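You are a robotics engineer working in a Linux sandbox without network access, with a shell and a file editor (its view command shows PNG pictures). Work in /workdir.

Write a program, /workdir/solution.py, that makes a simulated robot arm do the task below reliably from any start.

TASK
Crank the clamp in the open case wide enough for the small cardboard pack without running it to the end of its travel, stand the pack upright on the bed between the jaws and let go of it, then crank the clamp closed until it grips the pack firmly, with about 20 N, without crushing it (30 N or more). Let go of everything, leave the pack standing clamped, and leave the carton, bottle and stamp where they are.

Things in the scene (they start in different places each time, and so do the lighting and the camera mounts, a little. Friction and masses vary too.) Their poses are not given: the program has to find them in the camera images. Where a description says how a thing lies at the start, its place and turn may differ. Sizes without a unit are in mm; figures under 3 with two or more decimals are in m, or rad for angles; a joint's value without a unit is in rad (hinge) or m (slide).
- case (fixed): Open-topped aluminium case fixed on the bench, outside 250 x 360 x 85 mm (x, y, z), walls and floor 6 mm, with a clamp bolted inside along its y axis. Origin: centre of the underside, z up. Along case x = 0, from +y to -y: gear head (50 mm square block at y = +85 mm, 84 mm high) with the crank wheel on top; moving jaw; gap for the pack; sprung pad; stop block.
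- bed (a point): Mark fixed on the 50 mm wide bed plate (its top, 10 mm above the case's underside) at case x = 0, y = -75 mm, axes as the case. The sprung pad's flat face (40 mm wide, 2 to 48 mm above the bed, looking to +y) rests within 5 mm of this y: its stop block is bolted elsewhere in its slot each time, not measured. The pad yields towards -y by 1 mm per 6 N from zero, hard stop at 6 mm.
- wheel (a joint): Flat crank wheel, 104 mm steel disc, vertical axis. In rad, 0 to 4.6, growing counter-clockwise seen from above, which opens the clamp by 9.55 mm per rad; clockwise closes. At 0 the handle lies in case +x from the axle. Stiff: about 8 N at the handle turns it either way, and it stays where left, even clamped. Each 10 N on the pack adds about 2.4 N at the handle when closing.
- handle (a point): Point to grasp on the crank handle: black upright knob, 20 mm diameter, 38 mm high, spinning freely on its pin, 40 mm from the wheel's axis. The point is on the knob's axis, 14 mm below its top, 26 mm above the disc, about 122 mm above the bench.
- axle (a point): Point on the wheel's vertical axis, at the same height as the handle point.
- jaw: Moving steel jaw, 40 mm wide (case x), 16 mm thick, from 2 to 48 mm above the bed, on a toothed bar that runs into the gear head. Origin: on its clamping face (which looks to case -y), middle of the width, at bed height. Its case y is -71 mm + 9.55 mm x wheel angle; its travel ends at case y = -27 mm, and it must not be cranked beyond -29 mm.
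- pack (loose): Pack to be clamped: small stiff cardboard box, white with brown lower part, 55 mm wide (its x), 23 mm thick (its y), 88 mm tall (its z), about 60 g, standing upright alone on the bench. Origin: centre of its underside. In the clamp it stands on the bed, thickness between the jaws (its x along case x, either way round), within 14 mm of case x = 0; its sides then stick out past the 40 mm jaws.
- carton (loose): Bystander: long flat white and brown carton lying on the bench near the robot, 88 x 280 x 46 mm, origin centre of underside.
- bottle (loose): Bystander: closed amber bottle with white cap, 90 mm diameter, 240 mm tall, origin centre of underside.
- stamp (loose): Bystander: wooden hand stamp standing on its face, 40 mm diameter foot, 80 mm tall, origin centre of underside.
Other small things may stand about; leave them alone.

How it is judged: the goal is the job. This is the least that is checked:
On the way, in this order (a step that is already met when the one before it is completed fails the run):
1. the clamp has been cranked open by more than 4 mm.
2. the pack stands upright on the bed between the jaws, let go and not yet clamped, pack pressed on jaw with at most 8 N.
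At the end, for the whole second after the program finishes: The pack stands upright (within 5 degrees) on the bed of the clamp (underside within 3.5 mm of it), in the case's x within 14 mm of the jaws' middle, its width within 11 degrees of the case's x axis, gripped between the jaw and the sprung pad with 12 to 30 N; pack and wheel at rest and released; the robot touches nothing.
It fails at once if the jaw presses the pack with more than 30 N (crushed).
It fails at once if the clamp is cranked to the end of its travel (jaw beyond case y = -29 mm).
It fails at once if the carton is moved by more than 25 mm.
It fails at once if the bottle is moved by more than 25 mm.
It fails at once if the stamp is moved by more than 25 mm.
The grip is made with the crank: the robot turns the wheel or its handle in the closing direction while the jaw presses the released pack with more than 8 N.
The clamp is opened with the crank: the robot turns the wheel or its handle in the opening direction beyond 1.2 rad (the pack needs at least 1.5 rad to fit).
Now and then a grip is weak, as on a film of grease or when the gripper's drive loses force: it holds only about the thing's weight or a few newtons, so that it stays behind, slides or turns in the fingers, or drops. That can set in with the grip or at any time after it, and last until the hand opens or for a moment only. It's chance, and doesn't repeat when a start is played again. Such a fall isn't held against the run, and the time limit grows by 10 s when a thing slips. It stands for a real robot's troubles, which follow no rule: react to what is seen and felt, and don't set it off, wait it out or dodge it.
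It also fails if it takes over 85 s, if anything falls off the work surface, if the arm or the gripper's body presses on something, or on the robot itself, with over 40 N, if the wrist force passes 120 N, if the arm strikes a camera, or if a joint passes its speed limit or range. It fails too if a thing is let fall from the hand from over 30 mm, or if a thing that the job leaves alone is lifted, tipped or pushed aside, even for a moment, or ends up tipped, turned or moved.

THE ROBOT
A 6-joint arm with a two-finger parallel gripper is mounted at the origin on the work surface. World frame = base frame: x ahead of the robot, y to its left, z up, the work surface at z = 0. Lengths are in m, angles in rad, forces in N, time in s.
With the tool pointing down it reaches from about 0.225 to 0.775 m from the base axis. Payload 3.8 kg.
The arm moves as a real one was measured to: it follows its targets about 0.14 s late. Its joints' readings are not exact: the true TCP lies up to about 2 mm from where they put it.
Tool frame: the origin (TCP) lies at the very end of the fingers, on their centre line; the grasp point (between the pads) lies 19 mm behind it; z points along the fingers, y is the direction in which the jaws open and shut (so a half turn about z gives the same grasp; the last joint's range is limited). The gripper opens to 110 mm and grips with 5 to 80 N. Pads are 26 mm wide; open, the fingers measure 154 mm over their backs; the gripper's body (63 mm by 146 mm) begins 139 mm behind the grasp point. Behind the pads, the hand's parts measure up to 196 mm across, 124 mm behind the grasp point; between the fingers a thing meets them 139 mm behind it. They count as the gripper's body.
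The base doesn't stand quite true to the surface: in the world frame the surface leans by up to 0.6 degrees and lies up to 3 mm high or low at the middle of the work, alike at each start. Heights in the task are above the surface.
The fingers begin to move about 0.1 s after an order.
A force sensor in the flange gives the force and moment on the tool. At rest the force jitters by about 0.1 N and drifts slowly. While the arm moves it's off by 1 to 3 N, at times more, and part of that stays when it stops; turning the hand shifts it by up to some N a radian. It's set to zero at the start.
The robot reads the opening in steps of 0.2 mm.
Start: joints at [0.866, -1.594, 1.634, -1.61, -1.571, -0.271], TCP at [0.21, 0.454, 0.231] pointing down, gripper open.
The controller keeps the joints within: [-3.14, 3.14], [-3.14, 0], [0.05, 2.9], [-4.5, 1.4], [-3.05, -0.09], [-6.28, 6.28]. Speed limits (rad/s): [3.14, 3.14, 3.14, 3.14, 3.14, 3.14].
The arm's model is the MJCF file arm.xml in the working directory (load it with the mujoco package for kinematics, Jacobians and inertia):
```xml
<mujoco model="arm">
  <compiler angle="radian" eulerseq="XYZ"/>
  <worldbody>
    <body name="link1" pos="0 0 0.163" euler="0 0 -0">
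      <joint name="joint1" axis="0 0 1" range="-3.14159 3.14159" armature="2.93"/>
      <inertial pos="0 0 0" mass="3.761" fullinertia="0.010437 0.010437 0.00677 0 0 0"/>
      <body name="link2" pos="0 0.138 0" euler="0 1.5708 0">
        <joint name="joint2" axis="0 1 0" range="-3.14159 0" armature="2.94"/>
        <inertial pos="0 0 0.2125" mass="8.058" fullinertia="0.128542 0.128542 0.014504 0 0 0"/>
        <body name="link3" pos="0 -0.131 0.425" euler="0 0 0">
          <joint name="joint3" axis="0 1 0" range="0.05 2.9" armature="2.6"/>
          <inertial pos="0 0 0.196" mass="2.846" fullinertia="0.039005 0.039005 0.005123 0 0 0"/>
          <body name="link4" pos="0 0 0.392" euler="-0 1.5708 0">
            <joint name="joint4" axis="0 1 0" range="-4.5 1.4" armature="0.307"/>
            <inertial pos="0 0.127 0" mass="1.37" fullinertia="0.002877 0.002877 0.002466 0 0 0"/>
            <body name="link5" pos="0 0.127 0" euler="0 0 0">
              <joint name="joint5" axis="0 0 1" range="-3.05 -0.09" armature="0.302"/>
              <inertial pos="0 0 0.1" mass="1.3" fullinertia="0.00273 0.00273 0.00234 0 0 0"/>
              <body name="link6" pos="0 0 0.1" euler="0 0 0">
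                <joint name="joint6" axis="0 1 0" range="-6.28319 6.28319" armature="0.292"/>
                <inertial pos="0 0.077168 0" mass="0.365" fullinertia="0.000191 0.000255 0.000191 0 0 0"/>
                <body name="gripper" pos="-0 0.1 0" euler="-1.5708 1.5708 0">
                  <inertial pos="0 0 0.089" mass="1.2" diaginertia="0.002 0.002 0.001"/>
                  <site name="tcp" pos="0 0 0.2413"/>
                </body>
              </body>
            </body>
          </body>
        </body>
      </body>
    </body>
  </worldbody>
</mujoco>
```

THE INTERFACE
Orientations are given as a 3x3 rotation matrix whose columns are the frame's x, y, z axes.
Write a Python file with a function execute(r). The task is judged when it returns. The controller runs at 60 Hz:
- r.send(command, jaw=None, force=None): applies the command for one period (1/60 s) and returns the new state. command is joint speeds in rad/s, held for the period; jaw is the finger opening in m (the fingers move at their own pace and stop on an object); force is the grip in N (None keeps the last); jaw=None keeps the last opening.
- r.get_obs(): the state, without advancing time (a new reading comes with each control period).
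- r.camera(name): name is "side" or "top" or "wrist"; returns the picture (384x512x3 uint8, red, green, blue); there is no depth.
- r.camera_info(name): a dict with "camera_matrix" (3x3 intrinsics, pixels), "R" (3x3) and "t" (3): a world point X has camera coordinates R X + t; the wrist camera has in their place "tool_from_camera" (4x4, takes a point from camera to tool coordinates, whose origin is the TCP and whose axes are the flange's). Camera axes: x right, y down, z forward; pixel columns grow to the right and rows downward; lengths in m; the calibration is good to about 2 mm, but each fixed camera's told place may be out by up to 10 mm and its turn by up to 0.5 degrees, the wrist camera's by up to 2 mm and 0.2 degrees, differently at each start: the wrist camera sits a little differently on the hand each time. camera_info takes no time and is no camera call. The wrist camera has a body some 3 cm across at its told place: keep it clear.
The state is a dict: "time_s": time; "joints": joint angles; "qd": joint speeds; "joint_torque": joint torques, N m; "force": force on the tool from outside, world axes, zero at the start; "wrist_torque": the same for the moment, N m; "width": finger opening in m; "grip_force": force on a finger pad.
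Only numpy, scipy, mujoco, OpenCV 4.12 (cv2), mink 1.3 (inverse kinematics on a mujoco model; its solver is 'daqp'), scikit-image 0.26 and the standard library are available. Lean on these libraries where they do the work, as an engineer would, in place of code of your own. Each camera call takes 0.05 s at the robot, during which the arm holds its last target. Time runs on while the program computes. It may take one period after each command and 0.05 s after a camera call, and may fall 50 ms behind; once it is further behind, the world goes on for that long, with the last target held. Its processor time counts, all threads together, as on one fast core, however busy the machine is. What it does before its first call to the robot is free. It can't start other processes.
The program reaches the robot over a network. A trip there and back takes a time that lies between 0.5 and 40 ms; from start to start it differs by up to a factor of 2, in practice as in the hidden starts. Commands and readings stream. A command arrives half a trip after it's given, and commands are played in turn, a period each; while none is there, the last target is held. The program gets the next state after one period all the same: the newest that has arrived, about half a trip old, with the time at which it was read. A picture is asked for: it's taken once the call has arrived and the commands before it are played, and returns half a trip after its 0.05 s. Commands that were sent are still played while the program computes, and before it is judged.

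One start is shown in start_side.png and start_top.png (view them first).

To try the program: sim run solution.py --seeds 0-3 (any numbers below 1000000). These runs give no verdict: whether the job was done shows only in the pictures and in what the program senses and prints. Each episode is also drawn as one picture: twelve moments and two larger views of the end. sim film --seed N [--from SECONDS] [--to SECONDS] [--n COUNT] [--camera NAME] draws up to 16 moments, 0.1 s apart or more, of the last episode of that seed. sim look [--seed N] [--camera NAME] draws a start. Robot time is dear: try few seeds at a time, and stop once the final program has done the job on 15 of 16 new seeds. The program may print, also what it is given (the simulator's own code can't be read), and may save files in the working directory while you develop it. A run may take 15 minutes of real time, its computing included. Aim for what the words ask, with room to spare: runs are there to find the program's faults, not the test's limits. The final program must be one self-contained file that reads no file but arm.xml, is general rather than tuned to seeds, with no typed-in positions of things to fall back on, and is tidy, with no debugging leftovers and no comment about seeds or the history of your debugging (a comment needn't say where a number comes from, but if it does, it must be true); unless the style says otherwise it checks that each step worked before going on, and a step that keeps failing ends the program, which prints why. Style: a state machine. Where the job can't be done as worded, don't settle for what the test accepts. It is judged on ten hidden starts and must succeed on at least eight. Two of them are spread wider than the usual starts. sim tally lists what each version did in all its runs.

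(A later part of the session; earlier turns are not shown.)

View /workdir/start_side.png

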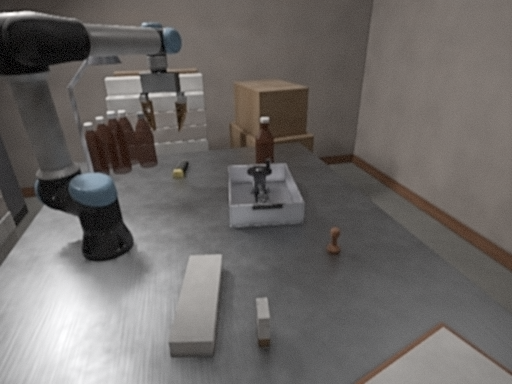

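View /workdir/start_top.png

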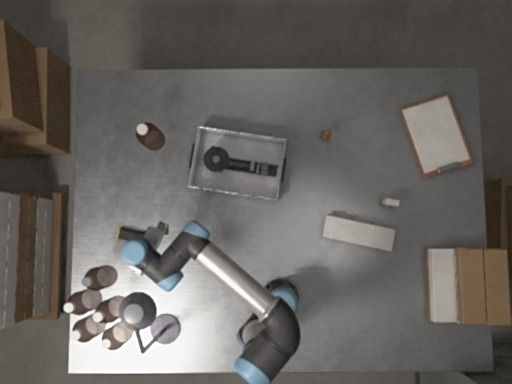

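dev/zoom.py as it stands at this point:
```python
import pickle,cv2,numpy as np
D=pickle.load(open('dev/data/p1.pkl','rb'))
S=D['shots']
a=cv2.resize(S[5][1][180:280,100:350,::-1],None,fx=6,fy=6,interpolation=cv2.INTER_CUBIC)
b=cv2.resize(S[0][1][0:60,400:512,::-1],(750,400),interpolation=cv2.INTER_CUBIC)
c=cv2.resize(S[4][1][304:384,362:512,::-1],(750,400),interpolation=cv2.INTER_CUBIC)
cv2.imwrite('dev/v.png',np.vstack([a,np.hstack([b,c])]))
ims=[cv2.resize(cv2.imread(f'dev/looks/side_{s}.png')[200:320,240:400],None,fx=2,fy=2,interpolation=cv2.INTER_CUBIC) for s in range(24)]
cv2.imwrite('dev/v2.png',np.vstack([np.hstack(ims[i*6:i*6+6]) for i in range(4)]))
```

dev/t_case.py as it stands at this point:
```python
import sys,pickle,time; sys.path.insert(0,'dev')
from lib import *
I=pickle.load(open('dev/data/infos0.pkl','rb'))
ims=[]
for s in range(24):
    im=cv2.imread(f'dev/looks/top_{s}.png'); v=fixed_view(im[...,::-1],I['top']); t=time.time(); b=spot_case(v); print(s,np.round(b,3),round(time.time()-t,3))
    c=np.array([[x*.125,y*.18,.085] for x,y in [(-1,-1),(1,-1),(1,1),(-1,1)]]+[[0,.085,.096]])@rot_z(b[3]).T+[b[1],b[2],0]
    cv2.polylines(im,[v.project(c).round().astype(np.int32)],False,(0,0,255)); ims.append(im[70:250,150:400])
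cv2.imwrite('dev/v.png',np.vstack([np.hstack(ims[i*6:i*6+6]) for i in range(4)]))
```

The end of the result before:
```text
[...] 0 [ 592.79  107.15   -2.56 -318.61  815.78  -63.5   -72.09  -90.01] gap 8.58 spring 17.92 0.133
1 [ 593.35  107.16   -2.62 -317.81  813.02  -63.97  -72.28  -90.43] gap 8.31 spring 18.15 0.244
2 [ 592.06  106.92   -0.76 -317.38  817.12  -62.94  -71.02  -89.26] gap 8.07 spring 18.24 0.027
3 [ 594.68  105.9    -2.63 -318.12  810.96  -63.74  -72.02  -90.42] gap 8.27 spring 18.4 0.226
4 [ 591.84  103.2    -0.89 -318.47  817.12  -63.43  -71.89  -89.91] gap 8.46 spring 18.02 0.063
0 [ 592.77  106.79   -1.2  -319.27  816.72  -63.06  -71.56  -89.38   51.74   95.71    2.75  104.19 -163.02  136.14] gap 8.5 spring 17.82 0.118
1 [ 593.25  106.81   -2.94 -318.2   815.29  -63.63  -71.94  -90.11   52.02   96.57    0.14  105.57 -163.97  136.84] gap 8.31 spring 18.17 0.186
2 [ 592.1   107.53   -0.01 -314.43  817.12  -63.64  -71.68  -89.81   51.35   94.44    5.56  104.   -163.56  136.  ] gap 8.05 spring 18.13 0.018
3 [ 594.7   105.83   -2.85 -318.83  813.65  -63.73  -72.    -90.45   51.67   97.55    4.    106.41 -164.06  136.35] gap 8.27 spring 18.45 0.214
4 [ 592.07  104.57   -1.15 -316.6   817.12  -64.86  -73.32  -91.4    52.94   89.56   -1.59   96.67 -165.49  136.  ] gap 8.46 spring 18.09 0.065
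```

```bash
cd /workdir; cat > solution.py <<'E'
"""Crank the clamp open, stand the pack in it and crank it shut to about 20 N.

The fixed cameras tell roughly where the case and the pack are; the wrist camera measures
them by fitting their edges. The clamping force is read from how far the sprung pad has
yielded, with the force at the handle as a guard. Units are m, rad, N and s.
"""
import itertools
from collections import Counter
from dataclasses import dataclass, replace

import cv2
import mink
import mujoco
import numpy as np
from scipy.ndimage import maximum_filter
from scipy.optimize import least_squares
from scipy.spatial.transform import Rotation

cv2.setNumThreads(1)

# Robot
DT = 1 / 60
UP = np.array([0.0, 0.0, 1.0])
REACH = (0.22, 0.80)
MAX_JOINT_SPEED = 2.7
FULL_OPEN = 0.11
SETTLE = 0.35

# Case and clamp, in the case's frame
CASE = np.array([0.25, 0.36, 0.085])
FLOOR_Z = 0.006
BED_Z, BED_HALF, BED_END = 0.010, 0.025, -0.164
AXLE = np.array([0.0, 0.085, 0.0])
DISC_R, DISC_Z, DISC_THICK = 0.052, 0.096, 0.003
HUB_R, HUB_Z = 0.0147, 0.105
CRANK_R, KNOB_R, KNOB_TOP = 0.040, 0.010, 0.136
JAW_HALF, JAW_TOP, JAW_THICK = 0.020, 0.058, 0.016
JAW_AT_ZERO, PITCH = -0.071, 0.00955
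PAD_Y, PAD_THICK, PAD_STIFFNESS = -0.075, 0.010, 6000.0
BLOCK_SETBACK, BLOCK_LENGTH = 0.018, 0.028

# Pack
PACK = np.array([0.055, 0.023, 0.088])
BAND = (0.003, 0.026)

# Plan
TARGET_FORCE, FORCE_TOLERANCE = 20.0, 3.0
FORCE_PER_RAD = PAD_STIFFNESS * PITCH
SIDE_ROOM = 0.007
WIDEST_ANGLE = 4.05
TRAVEL_Z, LOOK_Z = 0.28, 0.16
KNOB_GRIP_Z, KNOB_GRIP_FORCE = 0.109, 30.0
PACK_GRIP_DEPTH, PACK_GRIP_FORCE = 0.032, 18.0


class StepFailed(Exception):
    """A step did not work; the state machine goes on with the state `retry`."""

    def __init__(self, reason, retry):
        super().__init__(reason)
        self.retry = retry


# ---------------------------------------------------------------- geometry

def turn(axis, angle):
    return Rotation.from_rotvec(np.multiply(axis, angle)).as_matrix()


def radial(angle):
    angle = np.asarray(angle, float)
    return np.stack([np.cos(angle), np.sin(angle), np.zeros_like(angle)], -1)


def heading(vector):
    return np.arctan2(vector[1], vector[0])


def at_height(point, z):
    return np.array([point[0], point[1], z])


def tool_down(yaw):
    return turn(UP, yaw) @ np.diag([1.0, -1.0, -1.0])


def grid(centre, half, step):
    t = np.arange(-half, half + step / 2, step)
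    x, y = np.meshgrid(t, t, indexing="ij")
    return np.stack([x, y, np.zeros_like(x)], -1) + centre


def peaks(score, count, size):
    found = np.argwhere(score == maximum_filter(score, size))
    return [tuple(i) for i in found[np.argsort(-score[tuple(found.T)])[:count]]]


def in_reach(points):
    distance = np.linalg.norm(points[..., :2], axis=-1)
    return (distance > REACH[0]) & (distance < REACH[1]) & (points[..., 0] > 0.1)


def pieces(path, count=1):
    """Segments (n, 2, 3) along a polyline, `count` of them to each leg."""
    path = np.asarray(path, float)
    t = np.linspace(0, 1, count + 1)[:, None]
    points = path[:-1, None] + t * np.diff(path, axis=0)[:, None]
    return np.stack([points[:, :-1], points[:, 1:]], 2).reshape(-1, 2, 3)


def ring(centre, radius, count):
    return pieces(centre + radius * radial(np.linspace(0, 2 * np.pi, count + 1)))


# ---------------------------------------------------------------- pictures

class View:
    """A picture with its camera; brightness and brownness are logarithmic, so that
    their steps do not depend on the lighting."""

    def __init__(self, rgb, K, R, eye, hidden=()):
        self.K, self.R, self.eye = K, R, eye
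        log = np.log(rgb.astype(np.float32) + 12)
        self.grey = cv2.GaussianBlur(log.mean(2), (0, 0), 0.7)
        self.brown = cv2.GaussianBlur(log[..., 0] - log[..., 2], (0, 0), 1.0)
        self.clear = np.zeros_like(self.grey)
        self.clear[3:-3, 3:-3] = 1
        for solid in hidden:
            cv2.fillConvexPoly(self.clear, cv2.convexHull(self.project(solid).astype(np.int32)), 0)
        self.tones = np.dstack([self.grey, self.brown, self.clear])

    @classmethod
    def fixed(cls, robot, name):
        info = robot.camera_info(name)
        return cls(robot.camera(name), info["camera_matrix"], info["R"], -info["R"].T @ info["t"])

    def project(self, points):
        h = (points - self.eye) @ (self.K @ self.R).T
        return h[..., :2] / h[..., 2:]

    @staticmethod
    def sample(image, pixels):
        flat = pixels.reshape(-1, 2).astype(np.float32)
        rows = np.pad(flat, ((0, -len(flat) % 1024), (0, 0))).reshape(-1, 1024, 2)
        values = cv2.remap(image, rows, None, cv2.INTER_LINEAR, borderMode=cv2.BORDER_REPLICATE)
        channels = image.shape[2:]
        return values.reshape(-1, *channels)[:len(flat)].reshape(pixels.shape[:-1] + channels)

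    def grey_at(self, points):
        return self.sample(self.grey, self.project(points))

    def slopes(self, blur):
        """Image gradients of brightness and brownness as four channels."""
        smooth = cv2.GaussianBlur(self.tones[..., :2], (0, 0), blur) * np.float32(blur + 0.7)
        both = [cv2.Sobel(smooth, -1, dx, 1 - dx, scale=1 / 8) for dx in (1, 0)]
        return np.dstack(both) * self.clear[..., None]

    def find_edges(self, segments, polarity, reach):
        """The strongest edge within `reach` pixels of each segment: pixel, normal, weight.

        Polarity is 1 where the segment's right, seen from above, is the brighter side,
        -1 where its left is, and 0 where either may be."""
        ends = self.project(segments)
        along, middle = ends[:, 1] - ends[:, 0], ends.mean(1)
        length = np.linalg.norm(along, axis=1)
        normal = along[:, ::-1] * [-1, 1] / (length[:, None] + 1e-9)
        offsets = np.arange(-reach - 0.5, reach + 0.6, 0.125)
        line = ends[:, :1] + np.linspace(0.15, 0.85, 5)[:, None] * along[:, None]
        profile = self.sample(self.tones, line[:, :, None] + offsets[:, None] * normal[:, None, None]).mean(1)
        step = profile[:, 8:] - profile[:, :-8]
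        strength = np.where(polarity[:, None] == 0, np.hypot(step[..., 0], step[..., 1]),
                            step[..., 0] * polarity[:, None])
        best = strength.argmax(1)
        usable = (best > 0) & (best < strength.shape[1] - 1) & (profile[..., 2].min(1) > 0.99) & (length > 2)
        weight = usable * np.clip((strength.max(1) - 0.015) / 0.06, 0, 1)
        return middle + offsets[4:-4][best, None] * normal, normal, weight


def fit_edges(view, model, start, slack, reaches):
    """Fit the parameters of `model`, which gives segments and polarities, to a view.

    `slack` is the spread of each parameter about `start`. Also returns, for each segment,
    whether an edge was found on it."""
    x = start = np.array(start, float)
    for reach in reaches:
        pixel, normal, weight = view.find_edges(*model(x), reach)

        def misfit(y):
            return ((view.project(model(y)[0]).mean(1) - pixel) * normal).sum(1)

        x = least_squares(lambda y: np.r_[weight * misfit(y), 0.3 * (y - start) / slack], x,
                          x_scale=slack, loss="cauchy", f_scale=max(0.4, reach / 5), max_nfev=8).x
    return x, (weight > 0.2) & (np.abs(misfit(x)) < 1.0)


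# ---------------------------------------------------------------- seeing the clamp

@dataclass
class Clamp:
    origin: np.ndarray
    yaw: float
    angle: float = 0.0
    jaw: float = JAW_AT_ZERO
    pad: float = PAD_Y

    def world(self, points):
        return np.asarray(points) @ turn(UP, self.yaw).T + self.origin

    def local(self, points):
        return (points - self.origin) @ turn(UP, self.yaw)

    def knob(self, angle, z):
        return self.world(AXLE + CRANK_R * radial(angle) + z * UP)

    def covers(self, points, margin=0.0):
        return (np.abs(self.local(points)[..., :2]) < CASE[:2] / 2 + margin).all(-1)


def spot_case(view, centre, half, step, yaws, with_rim):
    """Search for the dark disc with the dark bed beside it; returns the clamp and a score."""
    cells = grid(at_height(centre, DISC_Z), half, step)
    spokes = radial(np.arange(12) * np.pi / 6)
    inner, outer = (view.grey_at(cells[:, :, None] + (DISC_R + s * 2 * step) * spokes) for s in (-1, 1))
    disc = np.tanh((outer - inner) / 0.2).mean(-1)
    bed = np.array([[s, y, BED_Z] for s in (-1, 1) for y in (-0.15, -0.03, -0.015, 0.0, 0.015)])
    sides = np.array([[-1, 0, 0], [1, 0, 0], [0, -1, 0], [0, 1, 0]])[:, None]
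    rim = (sides + np.linspace(-0.85, 0.85, 8)[:, None] * sides[..., [1, 0, 2]]) * (CASE / 2 - 0.003) + CASE * UP
    turns = Rotation.from_rotvec(np.outer(yaws, UP)).as_matrix().transpose(0, 2, 1)
    found = []
    for cell in peaks(disc, 25, 9):
        axle = at_height(cells[cell], 0)

        def grey(points):
            return view.grey_at((points.reshape(-1, 3) - AXLE) @ turns + axle)

        beside, on = (grey(bed * [BED_HALF + s * 2 * step, 1, 1]) for s in (1, -1))
        cues = [np.full(len(yaws), disc[cell]), np.tanh((beside - on) / 0.2).mean(1)]
        if with_rim:
            ridge = 2 * grey(rim) - grey(rim + 0.007 * sides) - grey(rim - 0.007 * sides)
            cues.append(np.tanh(np.abs(ridge) / 0.3).mean(1))
        score = np.mean(cues, 0)
        near = score > score.max() - 0.02
        yaw = heading(radial(yaws[near]).sum(0))
        found.append((Clamp(axle - turn(UP, yaw) @ AXLE, yaw), score.max()))
    return max(found, key=lambda f: f[1])


def frame_edges(clamp, eye):
    """Edges of the parts that never move, each with its polarity."""
    disc = ring(AXLE + DISC_Z * UP, DISC_R, 32)
    middle = disc.mean(1)
    facing = ((clamp.local(eye) - middle) * (middle - AXLE))[:, :2].sum(1) > 0
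    disc[facing, :, 2] -= DISC_THICK
    side = np.array([[BED_HALF, -0.04, BED_Z], [BED_HALF, 0.02, BED_Z]])
    end = [[s * BED_HALF, y, BED_Z] for s, y in ((-1, -0.14), (-1, BED_END), (1, BED_END), (1, -0.14))]
    return [(disc, 1), (ring(AXLE + HUB_Z * UP, HUB_R, 12), -1),
            (pieces(side, 6), 1), (pieces(side[::-1] * [-1, 1, 1], 6), 1), (pieces(end, 2), 1)]


def slab_edges(low_y, high_y):
    """The two long top edges of the jaw or of the pad."""
    across = np.array([[-JAW_HALF, 0, JAW_TOP], [JAW_HALF, 0, JAW_TOP]]) * [0.9, 1, 1]
    return np.concatenate([pieces(across + [0, low_y, 0], 4), pieces(across[::-1] + [0, high_y, 0], 4)])


def rise_along_clamp(view, clamp):
    """The step in brightness towards +y at the height of the jaws' tops, as a function of y."""
    ys = np.arange(-0.14, 0.0, 0.00005)
    xs = np.outer((-1, 1), np.linspace(0.009, 0.018, 10)).ravel()
    points = np.stack(np.broadcast_arrays(xs, ys[:, None], JAW_TOP), -1)
    profile = view.grey_at(clamp.world(points)).mean(1)
    return lambda y: np.interp(y + 0.0006, ys, profile) - np.interp(y - 0.0006, ys, profile)


def measure_clamp(view, guess, pad_in_sight):
    """Pose of the case, wheel angle, jaw and pad from a wrist view; None if they don't fit."""
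    clamp, _ = spot_case(view, guess.world(AXLE), 0.04, 0.002, guess.yaw + np.radians(np.arange(-10, 10.1, 0.5)), False)

    def joined(posed, parts):
        return (posed.world(np.concatenate([edges for edges, _ in parts])),
                np.concatenate([np.full(len(edges), polarity) for edges, polarity in parts]))

    frame = frame_edges(clamp, view.eye)
    pose_slack = [0.005, 0.005, 0.004, 0.03]
    pose, _ = fit_edges(view, lambda x: joined(Clamp(x[:3], x[3]), frame), [*clamp.origin, clamp.yaw],
                        pose_slack, (5, 3, 2))
    clamp = Clamp(pose[:3], pose[3])

    rise = rise_along_clamp(view, clamp)

    def slab(low_y, high_y):
        return np.tanh(rise(low_y) / 0.3) - np.tanh(rise(high_y) / 0.3)

    angles = np.arange(-0.1, 4.7, 0.01)
    jaws = JAW_AT_ZERO + PITCH * angles
    knobs = clamp.knob(angles, KNOB_TOP)[:, None]
    spokes = radial(np.arange(24) * np.pi / 12)
    outline = view.grey_at(knobs + (KNOB_R + 0.001) * spokes) - view.grey_at(knobs + (KNOB_R - 0.001) * spokes)
    knob_score = np.tanh(np.abs(outline) / 0.2).mean(1)
    jaw_score = slab(jaws, jaws + JAW_THICK)
    k = np.argmax(3 * knob_score + maximum_filter(jaw_score, 25))
    jaw = jaws[np.argmax(jaw_score - 9 * (np.abs(angles - angles[k]) > 0.2))]
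    pad = guess.pad
    if pad_in_sight:
        pads = np.arange(PAD_Y - 0.007, min(PAD_Y + 0.007, jaw + 0.001), 0.0001)
        block = pads - BLOCK_SETBACK
        pad = pads[np.argmax(slab(pads - PAD_THICK, pads) + 0.5 * slab(block - BLOCK_LENGTH, block))]

    def model(x):
        parts = [(ring(AXLE + CRANK_R * radial(x[4]) + KNOB_TOP * UP, KNOB_R, 12), 0),
                 (slab_edges(x[5], x[5] + JAW_THICK), -1)]
        if pad_in_sight:
            parts.append((slab_edges(x[6] - PAD_THICK, x[6]), -1))
        return joined(Clamp(x[:3], x[3]), frame + parts)

    x, on_edge = fit_edges(view, model, [*pose, angles[k], jaw, pad], pose_slack + [0.05, 0.002, 0.002], (2, 1.5))
    mismatch = x[5] - JAW_AT_ZERO - PITCH * x[4]
    print(f"   clamp fit {np.round(x*1e3,1)} on {on_edge.mean():.2f} mismatch {mismatch*1e3:.2f} knob {knob_score[k]:.2f}")  # DEV
    if on_edge.mean() < 0.5 or abs(mismatch) > 0.002:
        return None
    return Clamp(x[:3], *x[3:])


def measure_spring(view, clamp):
    """The gap between the pad's back and the stop block, from a view straight down on it."""
    rise = rise_along_clamp(view, clamp)
    blocks = clamp.pad - BLOCK_SETBACK + np.arange(-0.003, 0.003, 0.00005)
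    block = blocks[np.argmax(-rise(blocks) + 0.5 * rise(blocks - BLOCK_LENGTH))]
    backs = block + np.arange(0.0015, BLOCK_SETBACK - PAD_THICK + 0.0015, 0.00005)
    return backs[np.argmax(rise(backs))] - block


def finger_offset(view, tcp, R, width):
    """How far along the tool's y the finger tips appear from where they are known to be."""
    shifts = np.arange(-0.004, 0.004, 0.0001)
    step = 0
    for side in (-1, 1):
        for s in (-1, 1):
            ys = side * (width / 2 + s * 0.0007) + shifts[:, None]
            points = np.stack(np.broadcast_arrays(np.linspace(-0.006, 0.006, 9), ys, 0.0), -1)
            step = step + s * view.sample(view.brown, view.project(points @ R.T + tcp)).mean(1)
    return shifts[np.argmax(step)] if step.max() > 0.15 else 0.0


# ---------------------------------------------------------------- seeing the pack

CORNERS = np.array(list(itertools.product((-1, 1), repeat=3)))
FACES = np.vstack([np.eye(3), -np.eye(3)])
EDGES = np.array([pair for pair in itertools.combinations(range(8), 2) if np.dot(*CORNERS[list(pair)]) == 1])
EDGE_FACES = (CORNERS[EDGES].mean(1) @ FACES.T > 0.5).astype(float)
WALLS = [0, 1, 3, 4]


@dataclass
class Pack:
    centre: np.ndarray
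    R: np.ndarray
    score: float = 0.0

    @property
    def lean(self):
        return np.arccos(np.clip(self.R[2, 2], -1, 1))

    @property
    def top(self):
        return self.centre + self.R[:, 2] * PACK[2] / 2

    @property
    def foot(self):
        return self.centre - self.R[:, 2] * PACK[2] / 2


def faces_in_sight(view, centres, R):
    """For each face, the cosine of the angle it is seen under; 0 if it is turned away."""
    sight = (view.eye - centres) @ R
    cosine = (sight @ FACES.T - np.abs(FACES) @ PACK / 2) / np.linalg.norm(sight, axis=-1, keepdims=True)
    return np.maximum(cosine, 0)


def pack_scores(view, slopes, centres, R):
    """How much the picture looks like the pack at each of `centres` (n, 3), turned by R."""
    sight = faces_in_sight(view, centres, R)
    corners = view.project(centres[:, None] + (CORNERS * PACK / 2) @ R.T).astype(np.float32)
    start = corners[:, EDGES[:, 0], None]
    along = corners[:, EDGES[:, 1], None] - start
    length = np.hypot(along[..., 0], along[..., 1]) + np.float32(1e-6)
    ux, uy = along[..., 0] / length, along[..., 1] / length
    pixels = start + np.float32([0.15, 0.5, 0.85])[:, None] * along
    gx, bx, gy, by = np.moveaxis(view.sample(slopes, pixels), -1, 0)
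    across = np.hypot(gy * ux - gx * uy, by * ux - bx * uy)
    edge = np.tanh((across - 1.5 * np.abs(gx * ux + gy * uy)).clip(0) / 0.04).mean(-1)
    weight = np.choose(((sight > 0) @ EDGE_FACES.T).astype(int), (0, 1, 0.4)) * length[..., 0]
    weight *= 0.3 + 0.7 * view.sample(view.clear, pixels[:, :, 1])
    outline = (edge * weight).sum(1) / (weight.sum(1) + 1e-6)

    heights = np.array([np.mean(BAND), 0.042, 0.072]) - PACK[2] / 2
    spots = (FACES[WALLS] * PACK / 2)[:, None] + heights[:, None] * UP
    grey, brown, clear = np.moveaxis(view.sample(view.tones, view.project(centres[:, None, None] + spots @ R.T)), -1, 0)
    browner = brown[..., 0] - brown[..., 1:].max(-1) + 0.15 * (grey[..., 1:].min(-1) - grey[..., 0]).clip(None, 0.5)
    weight = sight[:, WALLS] * (0.5, 1, 0.5, 1) * clear.min(-1)
    band = (np.tanh(browner / 0.2) * weight).sum(1) / (weight.sum(1) + 0.1)
    return outline + 0.5 * band


def spot_packs(top, side, clamp):
    """Likely places of the standing pack in the fixed cameras' pictures, best first."""
    cells = grid(PACK[2] / 2 * UP, REACH[1], 0.008)
    free = in_reach(cells) & ~clamp.covers(cells, 0.015)
    turns = [turn(UP, yaw) for yaw in np.arange(8) * np.pi / 8]
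    score = np.zeros((2, len(turns), *free.shape))
    for layer, view in zip(score, (top, side)):
        slopes = view.slopes(0.7)
        for plane, R in zip(layer, turns):
            plane[free] = pack_scores(view, slopes, cells[free], R)
    both = (score[0] + maximum_filter(score[1], (1, 7, 7))) * free
    return [Pack(cells[cell], turns[both[:, *cell].argmax()], both[:, *cell].max())
            for cell in peaks(both.max(0), 3, 11)]


def fit_pack(view, pack, slides, axes, reaches=(5, 3, 2)):
    """Refine a pack's pose by moving it along `slides` and turning it about `axes`."""
    seen = faces_in_sight(view, pack.centre, pack.R) > 0.02
    lines = [CORNERS[edge] * PACK / 2 for edge in EDGES[EDGE_FACES @ seen > 0]]
    segments = np.concatenate([pieces(line, 4) for line in lines])
    slides, axes = np.array(slides), np.array(axes)

    def posed(x):
        return Pack(pack.centre + x[:len(slides)] @ slides, turn(x[len(slides):] @ axes, 1) @ pack.R)

    def model(x):
        moved = posed(x)
        return segments @ moved.R.T + moved.centre, np.zeros(len(segments))

    slack = [0.005] * len(slides) + [0.1] * len(axes)
    best = posed(fit_edges(view, model, np.zeros(len(slack)), slack, reaches)[0])
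    return replace(best, score=pack_scores(view, view.slopes(1.0), best.centre[None], best.R)[0])


def search_pack(view, trials, slides, axes, blur=2.0, keep=5):
    """The best fit among `trials`, which are pairs of centres (n, 3) and a rotation."""
    slopes = view.slopes(blur)
    found = []
    for centres, R in trials:
        scores = pack_scores(view, slopes, centres, R)
        found.append(Pack(centres[scores.argmax()], R, scores.max()))
    found.sort(key=lambda pack: -pack.score)
    return max((fit_pack(view, pack, slides, axes) for pack in found[:keep]), key=lambda pack: pack.score)


def find_standing_pack(view, centre, half):
    centres = grid(centre, half, 0.003).reshape(-1, 3)
    trials = [(centres, turn(UP, yaw)) for yaw in np.arange(24) * np.pi / 24]
    return search_pack(view, trials, np.eye(3)[:2], [UP])


def find_held_pack(view, expected):
    """The pack between the fingers, where it may have slid or turned."""
    across, normal, along = expected.R.T
    shifts = np.array([a * across + b * along for a in np.arange(-0.015, 0.0151, 0.003)
                       for b in np.arange(-0.03, 0.0061, 0.003)])
    pivot = expected.top - along * PACK_GRIP_DEPTH / 2
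    turns = [turn(normal, angle) for angle in np.radians(np.arange(-30, 31, 5))]
    trials = [(pivot + T @ (expected.centre - pivot) + shifts, T @ expected.R) for T in turns]
    return search_pack(view, trials, [across, along], [normal], keep=3)


# ---------------------------------------------------------------- the arm

def ease(u):
    u = np.clip(u, 0, 1)
    return u ** 3 * (10 - 15 * u + 6 * u * u)


class Arm:
    """Cartesian motion and the wrist camera. `p` and `R` are the commanded tool pose."""

    def __init__(self, robot):
        model = mujoco.MjModel.from_xml_path("arm.xml")
        self.command, self.measured = mink.Configuration(model), mink.Configuration(model)
        self.task = mink.FrameTask("tcp", "site", position_cost=1.0, orientation_cost=0.3)
        self.limits = [mink.ConfigurationLimit(model, min_distance_from_limits=0.05)]
        self.robot = robot
        self.state = robot.get_obs()
        self.command.update(np.array(self.state["joints"]))
        self.p, self.R = self.pose()
        info = robot.camera_info("wrist")
        self.K, self.mount = info["camera_matrix"], np.array(info["tool_from_camera"])
        self.opening, self.grip = FULL_OPEN, PACK_GRIP_FORCE

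    @property
    def width(self):
        return self.state["width"]

    def pose(self):
        self.measured.update(np.array(self.state["joints"]))
        tcp = self.measured.get_transform_frame_to_world("tcp", "site")
        return tcp.translation(), tcp.rotation().as_matrix()

    def step(self, p, R):
        self.p, self.R = p, R
        self.task.set_target(mink.SE3.from_rotation_and_translation(mink.SO3.from_matrix(R), p))
        speeds = mink.solve_ik(self.command, [self.task], DT, "daqp", damping=1e-6, limits=self.limits)
        speeds /= max(1.0, np.abs(speeds).max() / MAX_JOINT_SPEED)
        self.command.integrate_inplace(speeds, DT)
        self.state = self.robot.send(speeds, self.opening, self.grip)

    def hold(self, seconds):
        """Stay put; returns the mean force of the last tenth of a second."""
        forces = []
        for _ in range(round(seconds / DT)):
            self.step(self.p, self.R)
            forces.append(self.state["force"])
        return np.mean(forces[-6:], 0)

    def move(self, *points, R=None, speed=0.55, stop=None):
        """Move through `points` with rounded corners, turning to R on the longest leg.

        Returns False, with the arm held where it is, as soon as `stop()` is true."""
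        p0, R0 = self.p, self.R
        legs = np.diff([p0, *points], axis=0)
        lengths = np.linalg.norm(legs, axis=1)
        spin = np.zeros(3) if R is None else Rotation.from_matrix(R @ R0.T).as_rotvec()
        times = np.maximum(1.875 * lengths / speed, 0.1 + 1.7 * np.sqrt(lengths))
        main = np.argmax(np.linalg.norm(legs[:, :2], axis=1))
        times[main] = max(times[main], 1.875 * np.linalg.norm(spin) / 2.0)
        starts = np.r_[0, np.cumsum(times[:-1] - 0.3 * np.minimum(times[:-1], times[1:]))]
        for t in np.arange(DT, starts[-1] + times[-1] + DT, DT):
            done = ease((t - starts) / times)
            self.step(p0 + done @ legs, turn(spin, done[main]) @ R0)
            if stop and stop():
                self.move(self.pose()[0], R=self.pose()[1], speed=2.0)
                return False
        return True

    def feel(self, point, speed, limit):
        """Move straight to `point` unless the force against the motion passes `limit`."""
        rest = self.hold(0.1)
        direction = (point - self.p) / np.linalg.norm(point - self.p)
        return self.move(point, speed=speed, stop=lambda: (rest - self.state["force"]) @ direction > limit)

    def set_fingers(self, opening, grip=None):
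        """Order the fingers and wait until they have stopped."""
        self.opening, self.grip = opening, grip or self.grip
        self.hold(0.25)
        for _ in range(20):
            before = self.width
            self.hold(0.07)
            if abs(self.width - before) < 0.0005:
                break

    def facing(self, yaw):
        """Tool down with its x along `yaw` or against it, whichever is the shorter turn."""
        now = heading(self.R[:, 0])
        return tool_down(now + (yaw - now + np.pi / 2) % np.pi - np.pi / 2)

    def eye_over(self, point, R, z):
        """The TCP place, at height z, that puts the camera straight above `point`."""
        return at_height(point - R @ self.mount[:3, 3], z)

    def look(self):
        self.hold(SETTLE)
        rgb = self.robot.camera("wrist")
        self.hold(2 * DT)
        p, R = self.pose()
        finger = np.array([[x, self.width / 2 + y, z] for y, z, half in
                           ((-0.001, 0.002, 0.015), (0.006, 0.002, 0.015), (-0.001, -0.15, 0.02), (0.05, -0.15, 0.02))
                           for x in (-half, half)])
        fingers = [(finger * [1, side, 1]) @ R.T + p for side in (-1, 1)]
        return View(rgb, self.K, (R @ self.mount[:3, :3]).T, p + R @ self.mount[:3, 3], fingers)


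# ---------------------------------------------------------------- the job

class Job:
    """The state machine: each state is a method that returns the next state."""

    MAX_FAILURES = 4
    PACK_SEEN = 0.55

    def __init__(self, robot):
        self.robot = robot
        self.arm = Arm(robot)
        self.clamp = None
        self.touch_angle = None     # wheel angle at which the jaws meet the pack
        self.spring_at_rest = None
        self.force = 0.0            # on the pack, as last seen
        self.places = []            # where the pack may be, likeliest first
        self.pack = None
        self.held = None            # the pack's pose in the tool's frame
        self.placed = False

    def run(self):
        state, failures = self.find_things, Counter()
        while state:
            self.say(state.__name__)
            try:
                state = state()
            except StepFailed as failure:
                self.say(f"{state.__name__} failed: {failure}")
                failures[state.__name__] += 1
                if failure.retry is None or failures[state.__name__] >= self.MAX_FAILURES:
                    self.say(f"giving up: {failure}")
                    return
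                state = failure.retry

    def say(self, text):
        print(f"{self.arm.state['time_s']:5.1f} s  {text}")

    # ---- helpers

    def go_above(self, point, R):
        """Rise clear of the knob, then go to `point`."""
        arm = self.arm
        rise = [at_height(arm.p, LOOK_Z)] if arm.p[2] < LOOK_Z - 0.005 else []
        arm.move(*rise, point, R=R)

    def look_pose(self, y):
        """Tool pose with the camera above the clamp at case y, and the hand on the robot's side."""
        outward = radial(self.clamp.yaw) @ self.clamp.origin > 0
        R = tool_down(self.clamp.yaw + np.pi * outward)
        return self.arm.eye_over(self.clamp.world([0, y, 0]), R, LOOK_Z), R

    def look_at_clamp(self, y):
        self.arm.opening = FULL_OPEN
        self.go_above(*self.look_pose(y))
        return self.arm.look()

    def held_pack(self):
        """Where the pack is if it sits in the hand as last seen."""
        p, R = self.arm.pose()
        return Pack(p + R @ self.held.centre, R @ self.held.R)

    def note_held(self, pack):
        p, R = self.arm.pose()
        self.held = Pack((pack.centre - p) @ R, R.T @ pack.R)

    def pack_lost(self):
        return self.arm.width < PACK[1] - 0.006

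    def crank(self, target):
        """Grip the knob, turn the wheel to `target` and let go."""
        arm, clamp = self.arm, self.clamp
        start = clamp.angle
        sense = np.sign(target - start)
        knob = clamp.knob(start, KNOB_GRIP_Z)
        arm.opening = 2 * KNOB_R + 0.022
        # At the target a pad pushes the knob squarely, so that it cannot lag by sliding.
        self.go_above(at_height(knob, LOOK_Z - 0.005), arm.facing(clamp.yaw + target))
        rest = arm.hold(0.25)
        if not arm.feel(knob, 0.12, 10.0):
            raise StepFailed("the fingers met something above the knob", self.survey)
        arm.hold(0.1)
        arm.opening, arm.grip = 0.0, KNOB_GRIP_FORCE
        give = np.zeros(3)
        for _ in range(round(0.8 / DT)):
            give += 1e-4 * DT * ((arm.state["force"] - rest) @ arm.R[:, 1]) * arm.R[:, 1]
            arm.step(knob + give, arm.R)
        trouble = None
        duration = 0.6 + abs(target - start) / 0.8
        for t in np.arange(DT, duration + 0.3, DT):
            angle = start + (target - start) * ease(t / duration)
            reached = clamp.local(arm.pose()[0] - give) - AXLE
            outward = radial(clamp.yaw + heading(reached))
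            force = arm.state["force"] - rest
            give += 1e-4 * DT * ((force @ outward) * outward + force[2] * UP)
            if abs(arm.width - 2 * KNOB_R) > 0.004:
                trouble = "the knob slipped from the fingers"
            elif np.linalg.norm(force) > 40:
                trouble = "the wheel resists too much"
            if trouble:
                arm.move(arm.pose()[0])
                break
            arm.step(clamp.knob(angle, KNOB_GRIP_Z) + give, arm.R)
        print("   crank", np.round([start, target], 3), "give", np.round(give @ arm.R * 1e3, 2))  # DEV
        arm.set_fingers(2 * KNOB_R + 0.016)
        arm.move(at_height(arm.p, LOOK_Z - 0.005))
        if trouble:
            raise StepFailed(trouble, self.check_grip if self.placed else self.survey)

    # ---- states

    def find_things(self):
        arm = self.arm
        top, side = View.fixed(self.robot, "top"), View.fixed(self.robot, "side")
        self.clamp, score = spot_case(top, np.zeros(3), REACH[1], 0.005, np.radians(np.arange(0, 360, 2)), True)
        if score < 0.55:
            raise StepFailed("the case is not in the top picture", self.find_things)
        self.places = spot_packs(top, side, self.clamp)
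        print("   case", self.clamp, score, [(p.centre.round(3), round(p.score, 2)) for p in self.places])  # DEV
        point, R = self.look_pose(0.02)
        arm.move(at_height(arm.p, TRAVEL_Z), at_height(point, TRAVEL_Z), point, R=R, speed=0.7)
        offset = finger_offset(arm.look(), *arm.pose(), arm.width)
        print("   finger offset", offset)  # DEV
        arm.mount[1, 3] -= offset
        return self.survey

    def survey(self):
        clamp = measure_clamp(self.look_at_clamp(0.02), self.clamp, not self.placed)
        if clamp is None:
            raise StepFailed("the clamp could not be measured", self.survey)
        self.clamp = clamp
        if self.placed:
            return self.close_clamp
        room = clamp.jaw - clamp.pad - PACK[1]
        self.touch_angle = clamp.angle - room / PITCH
        self.say(f"wheel at {clamp.angle:.3f} rad, jaws meet the pack at {self.touch_angle:.3f} rad")
        return self.locate_pack if room > 1.4 * SIDE_ROOM else self.open_clamp

    def open_clamp(self):
        self.crank(min(self.touch_angle + 2 * SIDE_ROOM / PITCH, WIDEST_ANGLE))
        return self.survey

    def locate_pack(self):
        arm, guess = self.arm, self.places[0]
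        arm.opening = FULL_OPEN
        self.go_above(at_height(guess.centre, 0.19), arm.facing(heading(guess.R[:, 0])))
        pack = find_standing_pack(arm.look(), at_height(guess.centre, self.clamp.origin[2] + PACK[2] / 2), 0.042)
        print("   pack", pack.centre.round(4), heading(pack.R[:, 0]), pack.score)  # DEV
        if pack.score < self.PACK_SEEN:
            self.places.append(self.places.pop(0))
            raise StepFailed("no pack there", self.locate_pack)
        self.pack = pack
        return self.pick_pack

    def pick_pack(self):
        arm = self.arm
        arm.move(self.pack.top + 0.025 * UP, R=arm.facing(heading(self.pack.R[:, 0])))
        pack = fit_pack(arm.look(), self.pack, np.eye(3)[:2], [UP])
        print("   pack", pack.centre.round(4), heading(pack.R[:, 0]), pack.score)  # DEV
        self.places = [pack]
        if pack.score < self.PACK_SEEN:
            raise StepFailed("the pack is not under the hand", self.locate_pack)
        arm.opening = PACK[1] + 0.02
        arm.move(pack.top + 0.015 * UP, R=arm.facing(heading(pack.R[:, 0])))
        arm.set_fingers(arm.opening)
        if not arm.feel(pack.top - PACK_GRIP_DEPTH * UP, 0.12, 8.0):
            raise StepFailed("the fingers met something beside the pack", self.locate_pack)
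        arm.hold(0.1)
        arm.set_fingers(0.0, PACK_GRIP_FORCE)
        if abs(arm.width - PACK[1]) > 0.004:
            arm.set_fingers(PACK[1] + 0.02)
            raise StepFailed("the fingers did not close on the pack", self.locate_pack)
        self.note_held(Pack(arm.pose()[0] + (PACK_GRIP_DEPTH - PACK[2] / 2) * UP, turn(UP, heading(arm.R[:, 0]))))
        return self.lift_pack

    def lift_pack(self):
        arm = self.arm
        down = arm.p
        arm.move(down + 0.015 * UP)
        view = arm.look()
        expected = self.held_pack()
        pack = find_held_pack(view, expected)
        print("   held", ((pack.centre - expected.centre) @ expected.R * 1e3).round(1), np.degrees(pack.lean), pack.score, arm.width)  # DEV
        if self.pack_lost() or expected.top[2] - pack.top[2] > 0.007 or pack.lean > np.radians(7):
            arm.feel(down, 0.04, 4.0)
            arm.set_fingers(PACK[1] + 0.02)
            raise StepFailed("the pack slipped on lifting", self.locate_pack)
        return self.carry_pack

    def carry_pack(self):
        arm, clamp = self.arm, self.clamp
        z = clamp.origin[2] + CASE[2] + 0.025 + PACK[2] - PACK_GRIP_DEPTH
        gap = clamp.world([0, (clamp.jaw + clamp.pad) / 2, 0])
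        if not arm.move(at_height(arm.p, z), at_height(gap, z), R=arm.facing(clamp.yaw), stop=self.pack_lost):
            raise StepFailed("the pack fell", None)
        view = arm.look()
        expected = self.held_pack()
        pack = find_held_pack(view, expected)
        print("   held", ((pack.centre - expected.centre) @ expected.R * 1e3).round(1), np.degrees(pack.lean), pack.score, arm.width)  # DEV
        return self.place_pack

    def place_pack(self):
        arm, clamp = self.arm, self.clamp
        seat = clamp.world([0, (clamp.jaw + clamp.pad) / 2, BED_Z + PACK[2] - PACK_GRIP_DEPTH])
        clear = arm.feel(seat + 0.006 * UP, 0.15, 6.0)
        touched = arm.feel(seat - 0.005 * UP, 0.02, 3.0)
        print("   place", clear, touched, (arm.p - seat).round(4))  # DEV
        arm.hold(0.1)
        arm.set_fingers(PACK[1] + 0.016)
        arm.move(at_height(arm.p, LOOK_Z - 0.02))
        return self.check_pack

    def check_pack(self):
        clamp = self.clamp
        view = self.look_at_clamp(clamp.pad - 0.014)
        pack = find_standing_pack(view, clamp.world([0, (clamp.jaw + clamp.pad) / 2, BED_Z + PACK[2] / 2]), 0.018)
        self.spring_at_rest = measure_spring(view, clamp)
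        print("   pack", clamp.local(pack.centre).round(4), heading(pack.R[:, 0]) - clamp.yaw, pack.score, self.spring_at_rest)  # DEV
        self.placed = True
        return self.survey

    def close_clamp(self):
        if self.force > 5.0:
            self.touch_angle = self.clamp.angle + self.force / FORCE_PER_RAD
        self.crank(self.touch_angle - TARGET_FORCE / FORCE_PER_RAD)
        return self.check_grip

    def check_grip(self):
        clamp = self.clamp
        view = self.look_at_clamp(clamp.pad - 0.014)
        self.force = PAD_STIFFNESS * (self.spring_at_rest - measure_spring(view, clamp))
        self.say(f"the pad shows {self.force:.1f} N")
        if abs(self.force - TARGET_FORCE) > FORCE_TOLERANCE:
            raise StepFailed("the grip is off", None)
        return None


def execute(r):
    Job(r).run()
E
cat > dev/wrap.py <<'E'

# ---- recorder (development only)
import pickle as _pk, hashlib as _hl, traceback as _tb
class _Rec:
    def __init__(s,r): s.r=r; s.obs=[]; s.pics=[]; s.o=None
    def send(s,c,jaw=None,force=None):
        s.o=s.r.send(c,jaw,force); s.obs.append((s.o,np.array(c),jaw,_job[0].arm.p.copy() if _job else None)); return s.o
    def get_obs(s): s.o=s.r.get_obs(); return s.o
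    def camera(s,n):
        im=s.r.camera(n); s.pics.append((n,im,s.o)); return im
    def camera_info(s,n): return s.r.camera_info(n)
_job=[]; _views=[]; _lines=[]
_vi=View.__init__
def _init(s,*a):
    _vi(s,*a); _views.append((_lines[-1][1] if _lines else '',a,_job[0].clamp,_job[0].arm.pose(),_job[0].arm.width,_job[0].held))
View.__init__=_init
_say=Job.say
def _say2(s,t): _lines.append((s.arm.state['time_s'],t)); _say(s,t)
Job.say=_say2
def execute(r):
    rec=_Rec(r); infos={n:r.camera_info(n) for n in ('top','side','wrist')}
    tag=_hl.md5(infos['top']['t'].tobytes()).hexdigest()[:6]; print('TAG',tag)
    j=Job(rec); _job.append(j)
    try: j.run()
    except Exception: print(_tb.format_exc())
    finally:
        d=lambda o: None if o is None else dict(o.__dict__)
        _pk.dump(dict(infos=infos,obs=rec.obs,lines=_lines,views=[(a,b,d(c),e,f,d(g)) for a,b,c,e,f,g in _views]),open(f'dev/data/{tag}.pkl','wb'))
E
cat > dev/go.sh <<'E'
#!/bin/bash
# usage: go.sh seeds [extra file]
cd /workdir; cat solution.py dev/wrap.py $2 > dev/rec.py; sim run dev/rec.py --seeds $1 2>&1 | tee dev/last.log
python - <<'P'
import re,os,shutil
for s,t in re.findall(r'seed (\d+): .*?TAG (\w+)',open('dev/last.log').read(),re.S):
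    if os.path.exists(f'dev/data/{t}.pkl'): shutil.move(f'dev/data/{t}.pkl',f'dev/data/s{s}.pkl')
P
cat dev/last.log >> dev/all.log
E
chmod +x dev/go.sh
cat > dev/t0.py <<'E'
import sys,pickle,time; sys.path.insert(0,'.')
from solution import *
D=pickle.load(open('dev/data/p1.pkl','rb')); I=D['infos']
fv=lambda im,i: View(im,i['camera_matrix'],i['R'],-i['R'].T@i['t'])
top,side=fv(D['top'],I['top']),fv(D['side'],I['side'])
t=time.time(); c,s=spot_case(top,np.zeros(3),REACH[1],.005,np.radians(np.arange(0,360,2)),True); print(c,s,time.time()-t)
t=time.time(); P=spot_packs(top,side,c); print([(p.centre,heading(p.R[:,0]),p.score) for p in P],time.time()-t)
K=I['wrist']['camera_matrix'];T=I['wrist']['tool_from_camera']
V=[View(im,K,(R@T[:3,:3]).T,p+R@T[:3,3]) for _,im,p,R in D['shots']]
for i in (0,1,3):
    t=time.time(); c2=measure_clamp(V[i],c,True); print(time.time()-t, finger_offset(V[i],*D['shots'][i][2:],.1105))
print(measure_spring(V[2],c2))
for i in (5,6):
    t=time.time(); p=find_standing_pack(V[i],P[0].centre,.042); print(p.centre,heading(p.R[:,0]),p.score,time.time()-t)
for s in range(24):
    c,sc=spot_case(fv(cv2.imread(f'dev/looks/top_{s}.png')[...,::-1],I['top']),np.zeros(3),REACH[1],.005,np.radians(np.arange(0,360,2)),True); print(s,c.origin.round(3),round(c.yaw,2),round(sc,2))
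E
OMP_NUM_THREADS=1 python dev/t0.py
```

```text
Clamp(origin=array([0.59592829, 0.09512613, 0.        ]), yaw=np.float64(-0.3490658503988658), angle=0.0, jaw=-0.071, pad=-0.075) 0.85299045 1.4352920055389404
[(array([ 0.632, -0.184,  0.044]), np.float64(1.9634954084936207), np.float64(1.9586190885015293)), (array([0.264, 0.6  , 0.044]), np.float64(1.5707963267948963), np.float64(1.5462944967244276)), (array([0.224, 0.472, 0.044]), np.float64(2.748893571891069), np.float64(1.3316007091513566))] 1.0713448524475098
   clamp fit [ 592.7  107.2   -3.  -319.8  817.3  -64.1  -72.1] on 0.87 mismatch -0.89 knob 0.72
0.08668112754821777 0.0006999999999999923
   clamp fit [ 593.1  107.1   -2.6 -320.4  817.7  -63.8  -71.9] on 0.88 mismatch -0.66 knob 0.91
0.08745694160461426 0.0007999999999999917
   clamp fit [ 594.5  106.    -2.8 -321.1  809.7  -64.1  -72. ] on 0.90 mismatch -0.84 knob 0.84
0.09681105613708496 0.0007999999999999917
0.005549999999999999
[ 0.62570742 -0.18153475  0.044     ] 2.0439693399220618 0.9981877603853566 0.2775146961212158
[ 0.62621521 -0.1808391   0.044     ] 2.050168100083144 1.0108966835001425 0.2755470275878906
0 [0.596 0.095 0.   ] -0.35 0.85
1 [0.661 0.119 0.   ] 0.31 0.76
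2 [ 0.447 -0.01   0.   ] -0.33 0.84
3 [0.446 0.055 0.   ] 0.02 0.83
4 [0.509 0.064 0.   ] -0.31 0.85
5 [ 0.634 -0.013  0.   ] -0.19 0.78
6 [0.538 0.156 0.   ] -0.14 0.77
7 [0.566 0.082 0.   ] -0.23 0.86
8 [0.568 0.061 0.   ] 0.16 0.87
9 [0.48  0.021 0.   ] 0.17 0.81
10 [ 0.642 -0.032  0.   ] -0.28 0.8
11 [0.445 0.101 0.   ] -0.37 0.8
12 [0.612 0.163 0.   ] -0.28 0.85
13 [0.517 0.112 0.   ] -0.21 0.72
14 [0.659 0.162 0.   ] 0.23 0.88
15 [0.521 0.125 0.   ] -0.35 0.85
16 [ 0.561 -0.045  0.   ] -0.05 0.8
17 [ 0.668 -0.019  0.   ] -0.14 0.8
18 [0.577 0.055 0.   ] -0.33 0.82
19 [0.577 0.13  0.   ] -0.33 0.83
20 [0.574 0.125 0.   ] 0.05 0.78
21 [0.617 0.018 0.   ] -0.28 0.79
22 [0.56  0.041 0.   ] 0.12 0.82
23 [0.579 0.024 0.   ] -0.31 0.83
```

```bash
cd /workdir; python - <<'E'
s=open('solution.py').read()
old=s[s.index("    cells = grid(at_height(centre, DISC_Z), half, step)"):s.index("    bed = np.array([[s, y, BED_Z]")]
new='''    cells = grid(at_height(centre, DISC_Z), half + 1.3 * DISC_R, step)
    flat = view.grey_at(cells)
    spokes = radial(np.arange(12) * np.pi / 6)[:, :2]
    inner, outer = (np.array([np.roll(flat, shift, (0, 1)) for shift in np.rint(spokes * (DISC_R / step + s)).astype(int)])
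                    for s in (-2, 2))
    disc = np.tanh((outer - inner) / 0.2).mean(0) * (np.abs(cells - centre)[..., :2] < half).all(-1)
'''
s=s.replace(old,new); open('solution.py','w').write(s)
E
OMP_NUM_THREADS=1 python dev/t0.py | cut -c1-150 | head -24; dev/go.sh 0
```

```text
Clamp(origin=array([0.59472671, 0.09703092, 0.        ]), yaw=np.float64(-0.33161255787892263), angle=0.0, jaw=-0.071, pad=-0.075) 0.8440282 0.5359199
[(array([ 0.632, -0.184,  0.044]), np.float64(1.9634954084936207), np.float64(1.9586190885015293)), (array([0.264, 0.6  , 0.044]), np.float64(1.570796
   clamp fit [ 592.7  107.2   -3.1 -319.7  817.2  -64.1  -72.1] on 0.83 mismatch -0.94 knob 0.72
0.08667850494384766 0.0006999999999999923
   clamp fit [ 593.1  107.    -2.6 -320.6  818.   -63.8  -71.9] on 0.87 mismatch -0.62 knob 0.90
0.08025860786437988 0.0007999999999999917
   clamp fit [ 594.5  106.    -2.9 -321.   807.7  -64.1  -72. ] on 0.90 mismatch -0.82 knob 0.84
0.09131288528442383 0.0007999999999999917
0.005649999999999988
[ 0.62570742 -0.18153475  0.044     ] 2.0439693399220618 0.9981877603853566 0.2717411518096924
[ 0.62621521 -0.1808391   0.044     ] 2.050168100083144 1.0108966835001425 0.2754189968109131
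0 [0.595 0.097 0.   ] -0.33 0.84
1 [0.664 0.122 0.   ] 0.31 0.76
2 [ 0.448 -0.012  0.   ] -0.35 0.83
3 [0.445 0.052 0.   ] 0.03 0.77
4 [0.506 0.067 0.   ] -0.31 0.82
5 [ 0.636 -0.012  0.   ] -0.14 0.81
6 [0.536 0.158 0.   ] -0.14 0.79
7 [0.565 0.079 0.   ] -0.21 0.86
8 [0.567 0.059 0.   ] 0.17 0.85
9 [0.479 0.024 0.   ] 0.19 0.8
10 [ 0.639 -0.034  0.   ] -0.28 0.81
11 [0.445 0.102 0.   ] -0.33 0.82
12 [0.612 0.16  0.   ] -0.24 0.89
seed 0: ran (33.55 s, 1.31 s of it while the program computed)
  peaks (forces smoothed over 0.04 s; joint_speed as a share of its limit): {'wrist_N': 36.49, 'joint_speed': 0.72}
  printed:
    TAG 77700e
      0.0 s  find_things
       case Clamp(origin=array([0.59472671, 0.09703092, 0.        ]), yaw=np.float64(-0.33161255787892263), angle=0.0, jaw=-0.071, pad=-0.075) 0.8440282 [(array([ 0.632, -0.184,  0.044]), np.float64(1.96)), (array([0.264, 0.6  , 0.044]), np.float64(1.55)), (array([0.224, 0.472, 0.044]), np.float64(1.33))]
       finger offset 0.0007999999999999917
      3.6 s  survey
       clamp fit [ 593.4  106.    -2.5 -320.   816.8  -64.   -71.9] on 0.91 mismatch -0.83 knob 0.91
      4.2 s  wheel at 0.817 rad, jaws meet the pack at 2.405 rad
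      4.2 s  open_clamp
       crank [0.817 3.871] give [-0.1  -1.78 -0.21]
     12.5 s  survey
       clamp fit [ 5.9350e+02  1.0590e+02 -2.8000e+00 -3.2200e+02  3.8058e+03 -3.5400e+01
     -7.2000e+01] on 0.89 mismatch -0.77 knob 0.94
     13.7 s  wheel at 3.806 rad, jaws meet the pack at 2.384 rad
     13.7 s  locate_pack
       pack [ 0.6256 -0.1819  0.0412] 2.045886543901725 0.9491795955589863
     15.3 s  pick_pack
       pack [ 0.6254 -0.1819  0.0412] 2.0409274731252087 0.9698601770900095
     18.4 s  lift_pack
       held [ 0.3  0.  -0.9] 0.02149310979599728 0.7634432267147093 0.022152
     19.1 s  carry_pack
       held [ 0.2  0.  -9.7] 2.3306183456455956 0.705554346869359 0.021726
     21.1 s  place_pack
       place False False [0.0001 0.     0.0099]
     24.1 s  check_pack
       pack [-0.0008 -0.0522  0.054 ] 3.143309992326464 1.0494710695864917 0.0059999999999999915
     25.4 s  survey
       clamp fit [ 5.9360e+02  1.0600e+02 -2.8000e+00 -3.2010e+02  3.8096e+03 -3.5500e+01
     -7.2000e+01] on 0.91 mismatch -0.88 knob 0.93
     26.6 s  close_clamp
       crank [3.81  2.035] give [0.   0.74 0.  ]
     30.7 s  close_clamp failed: the knob slipped from the fingers
     30.7 s  check_grip
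     32.2 s  the pad shows 4.2 N
     32.2 s  check_grip failed: the grip is off
     32.2 s  giving up: the grip is off
seed 0 drawn, picture: /workdir/pics/film_3_0.png
1 run
```

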